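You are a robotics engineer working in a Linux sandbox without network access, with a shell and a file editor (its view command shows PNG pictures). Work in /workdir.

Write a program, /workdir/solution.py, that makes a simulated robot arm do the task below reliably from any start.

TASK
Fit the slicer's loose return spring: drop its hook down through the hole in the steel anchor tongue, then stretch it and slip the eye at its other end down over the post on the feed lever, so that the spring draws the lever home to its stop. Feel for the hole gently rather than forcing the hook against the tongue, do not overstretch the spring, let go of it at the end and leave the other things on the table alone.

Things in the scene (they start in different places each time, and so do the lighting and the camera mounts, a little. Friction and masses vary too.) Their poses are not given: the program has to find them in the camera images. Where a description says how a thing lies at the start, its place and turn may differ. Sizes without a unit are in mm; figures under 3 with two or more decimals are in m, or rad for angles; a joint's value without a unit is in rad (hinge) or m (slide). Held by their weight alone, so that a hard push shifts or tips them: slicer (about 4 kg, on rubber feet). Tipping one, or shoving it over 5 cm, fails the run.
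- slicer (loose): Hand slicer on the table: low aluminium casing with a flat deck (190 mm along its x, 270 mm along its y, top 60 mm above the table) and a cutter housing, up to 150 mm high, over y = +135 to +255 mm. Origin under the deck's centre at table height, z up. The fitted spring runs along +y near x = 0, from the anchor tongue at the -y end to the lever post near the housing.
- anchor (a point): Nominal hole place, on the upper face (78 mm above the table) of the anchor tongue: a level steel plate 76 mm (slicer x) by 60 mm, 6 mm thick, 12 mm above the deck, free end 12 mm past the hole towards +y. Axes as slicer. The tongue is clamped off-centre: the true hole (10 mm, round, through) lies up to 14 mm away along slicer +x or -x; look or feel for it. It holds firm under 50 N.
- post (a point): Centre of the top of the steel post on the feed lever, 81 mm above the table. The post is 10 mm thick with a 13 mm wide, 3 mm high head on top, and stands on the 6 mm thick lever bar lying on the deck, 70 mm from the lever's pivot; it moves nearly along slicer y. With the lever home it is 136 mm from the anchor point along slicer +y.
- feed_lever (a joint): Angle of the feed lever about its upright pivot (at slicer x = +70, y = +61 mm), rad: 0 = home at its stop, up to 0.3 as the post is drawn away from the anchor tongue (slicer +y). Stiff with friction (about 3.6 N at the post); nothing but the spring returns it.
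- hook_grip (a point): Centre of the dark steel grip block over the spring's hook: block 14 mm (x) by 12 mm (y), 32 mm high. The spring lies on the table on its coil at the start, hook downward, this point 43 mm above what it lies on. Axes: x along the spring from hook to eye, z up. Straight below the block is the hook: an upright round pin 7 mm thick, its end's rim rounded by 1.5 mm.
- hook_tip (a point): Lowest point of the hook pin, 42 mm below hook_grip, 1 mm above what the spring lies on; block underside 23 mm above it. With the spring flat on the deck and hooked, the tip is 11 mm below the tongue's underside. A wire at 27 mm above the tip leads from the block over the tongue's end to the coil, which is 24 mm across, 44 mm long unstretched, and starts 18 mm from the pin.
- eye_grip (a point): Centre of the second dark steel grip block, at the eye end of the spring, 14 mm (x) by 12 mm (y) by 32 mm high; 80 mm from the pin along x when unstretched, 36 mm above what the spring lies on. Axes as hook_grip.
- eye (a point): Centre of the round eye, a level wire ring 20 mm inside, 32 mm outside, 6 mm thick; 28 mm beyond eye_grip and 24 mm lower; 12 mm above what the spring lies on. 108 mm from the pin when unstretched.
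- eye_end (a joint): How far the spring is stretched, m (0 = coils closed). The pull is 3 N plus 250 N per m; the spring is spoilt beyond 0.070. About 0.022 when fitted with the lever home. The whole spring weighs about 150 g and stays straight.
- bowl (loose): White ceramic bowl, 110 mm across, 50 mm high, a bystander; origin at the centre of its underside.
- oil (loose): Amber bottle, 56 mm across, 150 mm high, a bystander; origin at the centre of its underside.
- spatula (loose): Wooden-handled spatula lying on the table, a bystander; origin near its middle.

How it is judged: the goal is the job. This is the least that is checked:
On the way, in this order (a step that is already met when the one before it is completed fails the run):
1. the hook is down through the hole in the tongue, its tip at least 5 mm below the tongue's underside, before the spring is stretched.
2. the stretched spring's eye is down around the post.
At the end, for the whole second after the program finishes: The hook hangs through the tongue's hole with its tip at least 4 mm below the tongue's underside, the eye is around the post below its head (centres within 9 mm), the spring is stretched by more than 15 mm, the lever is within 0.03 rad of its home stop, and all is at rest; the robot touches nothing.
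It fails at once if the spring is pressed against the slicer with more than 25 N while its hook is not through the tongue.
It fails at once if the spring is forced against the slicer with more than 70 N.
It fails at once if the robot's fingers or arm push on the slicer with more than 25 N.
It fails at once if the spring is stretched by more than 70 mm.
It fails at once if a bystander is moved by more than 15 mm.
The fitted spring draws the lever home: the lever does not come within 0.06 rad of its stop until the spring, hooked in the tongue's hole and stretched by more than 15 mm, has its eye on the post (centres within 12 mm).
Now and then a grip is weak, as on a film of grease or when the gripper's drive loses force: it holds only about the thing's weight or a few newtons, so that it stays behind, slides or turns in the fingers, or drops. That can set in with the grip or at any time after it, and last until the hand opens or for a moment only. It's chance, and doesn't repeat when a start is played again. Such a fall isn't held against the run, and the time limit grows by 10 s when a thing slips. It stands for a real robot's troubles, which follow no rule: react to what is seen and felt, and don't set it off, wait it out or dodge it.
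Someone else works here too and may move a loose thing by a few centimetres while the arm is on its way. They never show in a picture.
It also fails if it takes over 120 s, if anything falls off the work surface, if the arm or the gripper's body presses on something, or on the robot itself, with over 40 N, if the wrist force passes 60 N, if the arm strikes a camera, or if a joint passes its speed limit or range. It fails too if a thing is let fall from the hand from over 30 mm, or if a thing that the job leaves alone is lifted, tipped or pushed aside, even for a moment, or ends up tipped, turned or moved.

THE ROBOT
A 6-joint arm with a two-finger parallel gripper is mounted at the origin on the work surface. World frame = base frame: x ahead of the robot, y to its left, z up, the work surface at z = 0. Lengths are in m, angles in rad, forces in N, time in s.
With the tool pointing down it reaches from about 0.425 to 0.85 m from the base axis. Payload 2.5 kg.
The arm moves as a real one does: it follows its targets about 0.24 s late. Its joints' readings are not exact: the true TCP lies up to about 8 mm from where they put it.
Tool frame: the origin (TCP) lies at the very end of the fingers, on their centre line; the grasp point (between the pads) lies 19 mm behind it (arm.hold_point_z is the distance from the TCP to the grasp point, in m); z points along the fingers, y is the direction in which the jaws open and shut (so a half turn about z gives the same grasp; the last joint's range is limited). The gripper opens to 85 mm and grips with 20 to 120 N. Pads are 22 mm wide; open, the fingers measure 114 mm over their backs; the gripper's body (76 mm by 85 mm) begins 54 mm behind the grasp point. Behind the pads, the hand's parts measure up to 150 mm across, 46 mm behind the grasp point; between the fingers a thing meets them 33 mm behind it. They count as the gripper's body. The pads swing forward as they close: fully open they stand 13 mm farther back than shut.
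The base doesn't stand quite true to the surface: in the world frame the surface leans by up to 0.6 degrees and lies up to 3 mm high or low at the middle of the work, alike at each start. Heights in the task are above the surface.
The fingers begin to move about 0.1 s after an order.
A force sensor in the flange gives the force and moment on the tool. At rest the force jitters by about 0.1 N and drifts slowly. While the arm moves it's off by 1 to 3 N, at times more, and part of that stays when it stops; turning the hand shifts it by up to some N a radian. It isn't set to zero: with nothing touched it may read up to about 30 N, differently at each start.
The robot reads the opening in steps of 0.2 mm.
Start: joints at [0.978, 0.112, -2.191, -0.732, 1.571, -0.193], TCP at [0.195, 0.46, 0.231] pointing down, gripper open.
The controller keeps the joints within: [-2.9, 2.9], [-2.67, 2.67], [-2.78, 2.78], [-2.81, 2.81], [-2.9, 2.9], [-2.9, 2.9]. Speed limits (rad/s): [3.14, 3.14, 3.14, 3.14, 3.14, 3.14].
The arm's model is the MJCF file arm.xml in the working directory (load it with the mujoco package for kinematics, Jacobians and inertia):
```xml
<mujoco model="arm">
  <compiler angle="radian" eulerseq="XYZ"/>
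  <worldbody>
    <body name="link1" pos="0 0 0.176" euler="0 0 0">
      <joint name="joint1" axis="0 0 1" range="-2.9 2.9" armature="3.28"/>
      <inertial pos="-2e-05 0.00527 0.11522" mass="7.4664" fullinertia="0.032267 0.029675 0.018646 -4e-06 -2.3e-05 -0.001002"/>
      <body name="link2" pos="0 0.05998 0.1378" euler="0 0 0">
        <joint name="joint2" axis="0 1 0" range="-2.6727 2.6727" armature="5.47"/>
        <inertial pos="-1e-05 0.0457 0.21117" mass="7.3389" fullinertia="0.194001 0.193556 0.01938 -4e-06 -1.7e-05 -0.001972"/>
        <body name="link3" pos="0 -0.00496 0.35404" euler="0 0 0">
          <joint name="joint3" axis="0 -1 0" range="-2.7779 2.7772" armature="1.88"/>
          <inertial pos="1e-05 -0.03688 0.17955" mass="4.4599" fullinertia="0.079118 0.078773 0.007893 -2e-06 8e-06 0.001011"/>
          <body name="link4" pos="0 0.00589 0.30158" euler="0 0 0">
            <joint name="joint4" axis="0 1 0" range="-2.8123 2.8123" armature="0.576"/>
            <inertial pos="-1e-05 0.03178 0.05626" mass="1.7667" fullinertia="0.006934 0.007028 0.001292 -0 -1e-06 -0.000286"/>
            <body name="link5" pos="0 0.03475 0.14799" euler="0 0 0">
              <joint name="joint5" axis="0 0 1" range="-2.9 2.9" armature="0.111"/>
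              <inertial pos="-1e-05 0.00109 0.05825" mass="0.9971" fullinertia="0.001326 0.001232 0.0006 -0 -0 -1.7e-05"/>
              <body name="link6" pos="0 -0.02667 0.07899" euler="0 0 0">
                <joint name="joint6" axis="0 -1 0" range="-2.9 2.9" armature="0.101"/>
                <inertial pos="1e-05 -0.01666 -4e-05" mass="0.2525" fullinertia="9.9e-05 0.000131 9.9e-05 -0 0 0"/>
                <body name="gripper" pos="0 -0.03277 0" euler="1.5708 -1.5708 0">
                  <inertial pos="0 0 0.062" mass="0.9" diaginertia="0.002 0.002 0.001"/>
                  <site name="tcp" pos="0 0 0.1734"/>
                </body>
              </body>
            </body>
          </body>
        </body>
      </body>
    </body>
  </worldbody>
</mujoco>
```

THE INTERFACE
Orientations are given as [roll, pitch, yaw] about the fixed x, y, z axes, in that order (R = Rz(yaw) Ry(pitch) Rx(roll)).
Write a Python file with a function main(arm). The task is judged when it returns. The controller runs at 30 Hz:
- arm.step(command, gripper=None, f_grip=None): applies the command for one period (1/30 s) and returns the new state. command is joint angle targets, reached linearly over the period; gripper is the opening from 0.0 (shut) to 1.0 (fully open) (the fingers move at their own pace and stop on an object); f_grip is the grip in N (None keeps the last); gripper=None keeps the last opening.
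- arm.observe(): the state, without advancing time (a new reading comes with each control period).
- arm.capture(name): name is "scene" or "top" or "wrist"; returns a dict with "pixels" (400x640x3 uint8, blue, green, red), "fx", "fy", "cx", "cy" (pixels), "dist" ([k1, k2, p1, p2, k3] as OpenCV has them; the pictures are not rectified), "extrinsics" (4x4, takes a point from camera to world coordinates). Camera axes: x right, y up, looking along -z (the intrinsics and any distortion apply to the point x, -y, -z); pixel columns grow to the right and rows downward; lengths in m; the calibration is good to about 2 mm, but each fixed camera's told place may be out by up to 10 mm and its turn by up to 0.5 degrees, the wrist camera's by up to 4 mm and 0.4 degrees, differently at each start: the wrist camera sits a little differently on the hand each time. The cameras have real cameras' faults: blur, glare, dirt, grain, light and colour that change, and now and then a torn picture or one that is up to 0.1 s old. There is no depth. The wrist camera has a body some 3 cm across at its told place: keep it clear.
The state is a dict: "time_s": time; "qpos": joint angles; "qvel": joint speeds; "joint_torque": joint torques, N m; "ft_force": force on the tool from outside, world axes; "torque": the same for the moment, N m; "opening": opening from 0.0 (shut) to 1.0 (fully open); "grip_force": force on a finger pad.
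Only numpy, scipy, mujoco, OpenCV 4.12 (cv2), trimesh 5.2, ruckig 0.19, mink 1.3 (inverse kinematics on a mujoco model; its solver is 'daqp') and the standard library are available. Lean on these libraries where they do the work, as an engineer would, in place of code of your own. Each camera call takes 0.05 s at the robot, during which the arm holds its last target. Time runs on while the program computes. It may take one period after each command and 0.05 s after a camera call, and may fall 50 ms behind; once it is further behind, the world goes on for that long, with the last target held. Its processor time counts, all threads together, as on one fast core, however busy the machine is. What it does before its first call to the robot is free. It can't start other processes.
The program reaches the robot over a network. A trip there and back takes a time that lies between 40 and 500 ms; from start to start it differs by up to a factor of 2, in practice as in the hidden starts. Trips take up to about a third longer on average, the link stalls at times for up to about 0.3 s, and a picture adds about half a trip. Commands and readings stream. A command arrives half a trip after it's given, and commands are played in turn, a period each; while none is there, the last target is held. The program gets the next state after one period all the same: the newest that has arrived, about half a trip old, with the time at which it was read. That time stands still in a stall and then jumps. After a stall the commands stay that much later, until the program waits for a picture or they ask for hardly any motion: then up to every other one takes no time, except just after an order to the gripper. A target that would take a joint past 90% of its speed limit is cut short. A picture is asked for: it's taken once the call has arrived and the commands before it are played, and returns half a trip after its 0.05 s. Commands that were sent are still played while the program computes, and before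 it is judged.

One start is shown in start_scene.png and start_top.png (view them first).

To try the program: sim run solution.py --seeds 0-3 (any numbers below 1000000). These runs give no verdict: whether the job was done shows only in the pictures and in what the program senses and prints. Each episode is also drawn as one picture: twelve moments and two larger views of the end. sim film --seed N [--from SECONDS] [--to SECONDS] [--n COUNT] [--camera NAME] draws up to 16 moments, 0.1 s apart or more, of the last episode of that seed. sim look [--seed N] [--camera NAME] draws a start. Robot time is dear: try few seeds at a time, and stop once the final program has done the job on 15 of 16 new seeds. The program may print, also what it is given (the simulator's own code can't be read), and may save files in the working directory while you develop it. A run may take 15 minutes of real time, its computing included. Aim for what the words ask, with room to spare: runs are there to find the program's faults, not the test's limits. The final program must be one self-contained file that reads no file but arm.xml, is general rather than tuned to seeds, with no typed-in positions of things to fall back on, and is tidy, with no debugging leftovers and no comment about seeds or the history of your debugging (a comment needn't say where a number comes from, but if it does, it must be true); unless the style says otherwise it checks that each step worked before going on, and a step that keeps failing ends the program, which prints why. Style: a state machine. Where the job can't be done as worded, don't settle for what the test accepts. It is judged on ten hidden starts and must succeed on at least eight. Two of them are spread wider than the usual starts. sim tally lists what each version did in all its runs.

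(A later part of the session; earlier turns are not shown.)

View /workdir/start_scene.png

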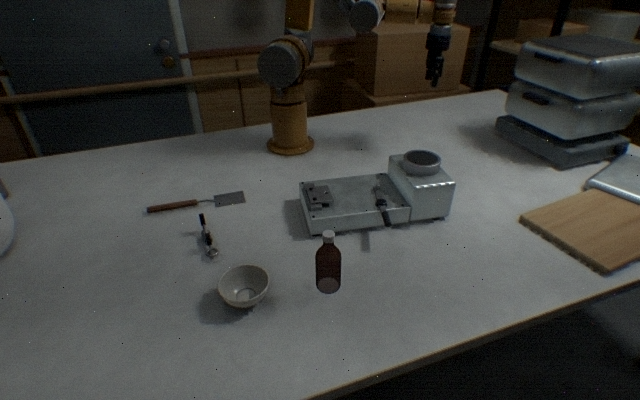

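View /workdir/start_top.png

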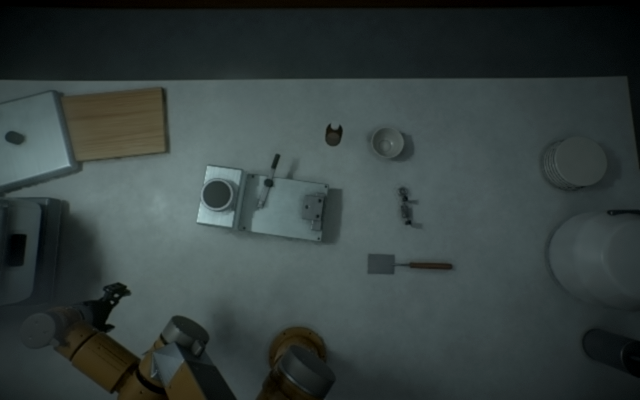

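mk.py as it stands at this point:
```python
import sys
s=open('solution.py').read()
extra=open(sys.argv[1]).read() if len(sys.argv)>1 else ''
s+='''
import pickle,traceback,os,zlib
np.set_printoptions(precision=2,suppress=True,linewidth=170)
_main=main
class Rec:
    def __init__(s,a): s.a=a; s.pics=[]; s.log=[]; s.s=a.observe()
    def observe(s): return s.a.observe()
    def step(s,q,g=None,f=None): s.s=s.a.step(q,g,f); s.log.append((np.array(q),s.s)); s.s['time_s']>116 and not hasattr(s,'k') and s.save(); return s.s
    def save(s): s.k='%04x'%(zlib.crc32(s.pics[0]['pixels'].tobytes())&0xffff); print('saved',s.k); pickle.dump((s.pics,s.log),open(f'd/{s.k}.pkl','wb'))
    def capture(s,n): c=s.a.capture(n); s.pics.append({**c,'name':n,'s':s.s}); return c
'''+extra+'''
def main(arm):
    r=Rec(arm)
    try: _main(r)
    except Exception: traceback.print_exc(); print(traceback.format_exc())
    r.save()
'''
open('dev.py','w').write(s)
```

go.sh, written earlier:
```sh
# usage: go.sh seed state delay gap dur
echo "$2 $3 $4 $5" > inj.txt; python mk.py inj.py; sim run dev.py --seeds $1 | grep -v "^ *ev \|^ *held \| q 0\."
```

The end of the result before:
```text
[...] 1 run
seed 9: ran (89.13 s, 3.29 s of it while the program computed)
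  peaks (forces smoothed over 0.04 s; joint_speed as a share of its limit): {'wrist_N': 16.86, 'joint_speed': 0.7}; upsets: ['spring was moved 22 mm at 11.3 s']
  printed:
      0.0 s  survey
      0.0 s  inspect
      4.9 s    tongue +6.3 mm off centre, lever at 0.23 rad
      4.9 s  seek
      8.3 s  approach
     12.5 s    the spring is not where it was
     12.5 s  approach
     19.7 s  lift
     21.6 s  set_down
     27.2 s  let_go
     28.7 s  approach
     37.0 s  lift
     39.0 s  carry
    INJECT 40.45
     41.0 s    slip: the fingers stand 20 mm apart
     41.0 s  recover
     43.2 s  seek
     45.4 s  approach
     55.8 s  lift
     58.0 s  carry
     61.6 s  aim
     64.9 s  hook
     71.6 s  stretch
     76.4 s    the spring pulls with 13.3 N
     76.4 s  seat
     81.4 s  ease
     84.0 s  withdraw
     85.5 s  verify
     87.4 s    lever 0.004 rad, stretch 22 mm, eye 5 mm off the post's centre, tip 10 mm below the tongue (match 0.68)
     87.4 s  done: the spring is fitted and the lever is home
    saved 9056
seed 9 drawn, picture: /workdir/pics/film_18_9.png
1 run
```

```bash
cd /workdir; cat > inj2.py <<'E'
_hook=Job.hook
def hook(self):
    self.slicer.pose=frame(mm(3.2,-3.0,0))@self.slicer.pose
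    r=_hook(self)
    if r.__name__=='aim': self.slicer.pose=frame(-mm(3.2,-3.0,0))@self.slicer.pose
    return r
Job.hook=hook
E
python mk.py inj2.py; sim run dev.py --seeds 10; bash go.sh 11 aim 0.2 22 0.4;  bash go.sh 12 lift 0.0 17 1.5; bash go.sh 13 stretch 2.0 24 0.8
```

```text
seed 10: ran (67.8 s, 1.61 s of it while the program computed)
  peaks (forces smoothed over 0.04 s; joint_speed as a share of its limit): {'wrist_N': 12.07, 'joint_speed': 0.35}
  printed:
      0.0 s  survey
      0.0 s  inspect
      5.3 s    tongue +0.4 mm off centre, lever at 0.12 rad
      5.3 s  seek
      8.1 s  approach
     16.5 s  lift
     18.6 s  carry
     22.1 s  aim
     25.6 s  hook
     29.8 s    the hook met the tongue
     30.3 s  aim
     33.1 s  hook
     37.4 s    the hook met the tongue
     41.2 s    the hook met the tongue
     44.7 s    the hook met the tongue
     50.8 s  stretch
     55.4 s    the spring pulls with 11.5 N
     55.4 s  seat
     60.3 s  ease
     62.6 s  withdraw
     64.1 s  verify
     66.0 s    lever -0.000 rad, stretch 22 mm, eye 5 mm off the post's centre, tip 11 mm below the tongue (match 0.84)
     66.0 s  done: the spring is fitted and the lever is home
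    saved f99f
seed 10 drawn, picture: /workdir/pics/film_19_10.png
1 run
seed 11: ran (74.13 s, 3.04 s of it while the program computed)
  peaks (forces smoothed over 0.04 s; joint_speed as a share of its limit): {'wrist_N': 19.61, 'joint_speed': 0.7}
  printed:
      0.0 s  survey
      0.0 s  inspect
      4.8 s    tongue -10.1 mm off centre, lever at 0.22 rad
      4.8 s  seek
      7.8 s  approach
     16.9 s  lift
     18.9 s  set_down
     26.8 s  let_go
     28.2 s  approach
     36.0 s  lift
     38.0 s  carry
     41.6 s  aim
    INJECT 41.925
     42.5 s    slip: the fingers stand 22 mm apart
     42.5 s  recover
     44.2 s  seek
     46.6 s  approach
     55.4 s  lift
     57.5 s  stretch
     62.1 s    the spring pulls with 15.7 N
     62.1 s  seat
     66.9 s  ease
     69.4 s  withdraw
     70.7 s  verify
     72.5 s    lever -0.011 rad, stretch 22 mm, eye 4 mm off the post's centre, tip 11 mm below the tongue (match 0.82)
     72.5 s  done: the spring is fitted and the lever is home
    saved ac31
seed 11 drawn, picture: /workdir/pics/film_20_11.png
1 run
seed 12: ran (56.98 s, 1.88 s of it while the program computed)
  peaks (forces smoothed over 0.04 s; joint_speed as a share of its limit): {'wrist_N': 13.7, 'joint_speed': 0.22}
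  printed:
      0.0 s  survey
      0.0 s  inspect
      4.2 s    tongue -4.1 mm off centre, lever at 0.12 rad
      4.2 s  seek
      7.3 s  approach
     14.3 s  lift
    INJECT 14.3583
     16.5 s    the spring has not come along with the hand
     18.1 s  let_go
     19.6 s  approach
     21.1 s    the spring is not where it was
     21.1 s  approach
     27.3 s  lift
     29.1 s  carry
     32.9 s  aim
     35.8 s  hook
     41.8 s  stretch
     46.1 s    the spring pulls with 11.7 N
     46.1 s  seat
     50.5 s  ease
     52.5 s  withdraw
     53.8 s  verify
     55.4 s    lever -0.011 rad, stretch 22 mm, eye 4 mm off the post's centre, tip 11 mm below the tongue (match 0.75)
     55.4 s  done: the spring is fitted and the lever is home
    saved 4670
seed 12 drawn, picture: /workdir/pics/film_21_12.png
1 run
seed 13: ran (84.63 s, 5.58 s of it while the program computed)
  peaks (forces smoothed over 0.04 s; joint_speed as a share of its limit): {'wrist_N': 13.93, 'joint_speed': 0.41}; upsets: ['spring was moved 32 mm at 6.6 s']
  printed:
      0.0 s  survey
      0.0 s  inspect
      4.9 s    tongue -11.7 mm off centre, lever at 0.24 rad
      4.9 s  seek
      7.7 s  approach
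     15.7 s  lift
     17.6 s  carry
     21.4 s  aim
     24.8 s  hook
     31.4 s  stretch
    INJECT 33.4583
     34.1 s    slip: the fingers stand 21 mm apart
     34.1 s  recover
     35.1 s  slacken
     36.6 s  withdraw
     38.2 s  verify
     40.0 s  seek
     42.1 s  approach
     47.1 s    the spring is not where it was
     47.1 s  approach
     52.4 s    no good match in the picture (0.43)
     52.4 s  seek
     55.6 s  approach
     65.1 s  lift
     67.0 s  stretch
     71.8 s    the spring pulls with 19.0 N
     71.8 s  seat
     76.8 s  ease
     79.5 s  withdraw
     81.0 s  verify
     82.9 s    lever 0.007 rad, stretch 22 mm, eye 5 mm off the post's centre, tip 11 mm below the tongue (match 0.75)
     82.9 s  done: the spring is fitted and the lever is home
    saved 6b44
seed 13 drawn, picture: /workdir/pics/film_22_13.png
1 run
```

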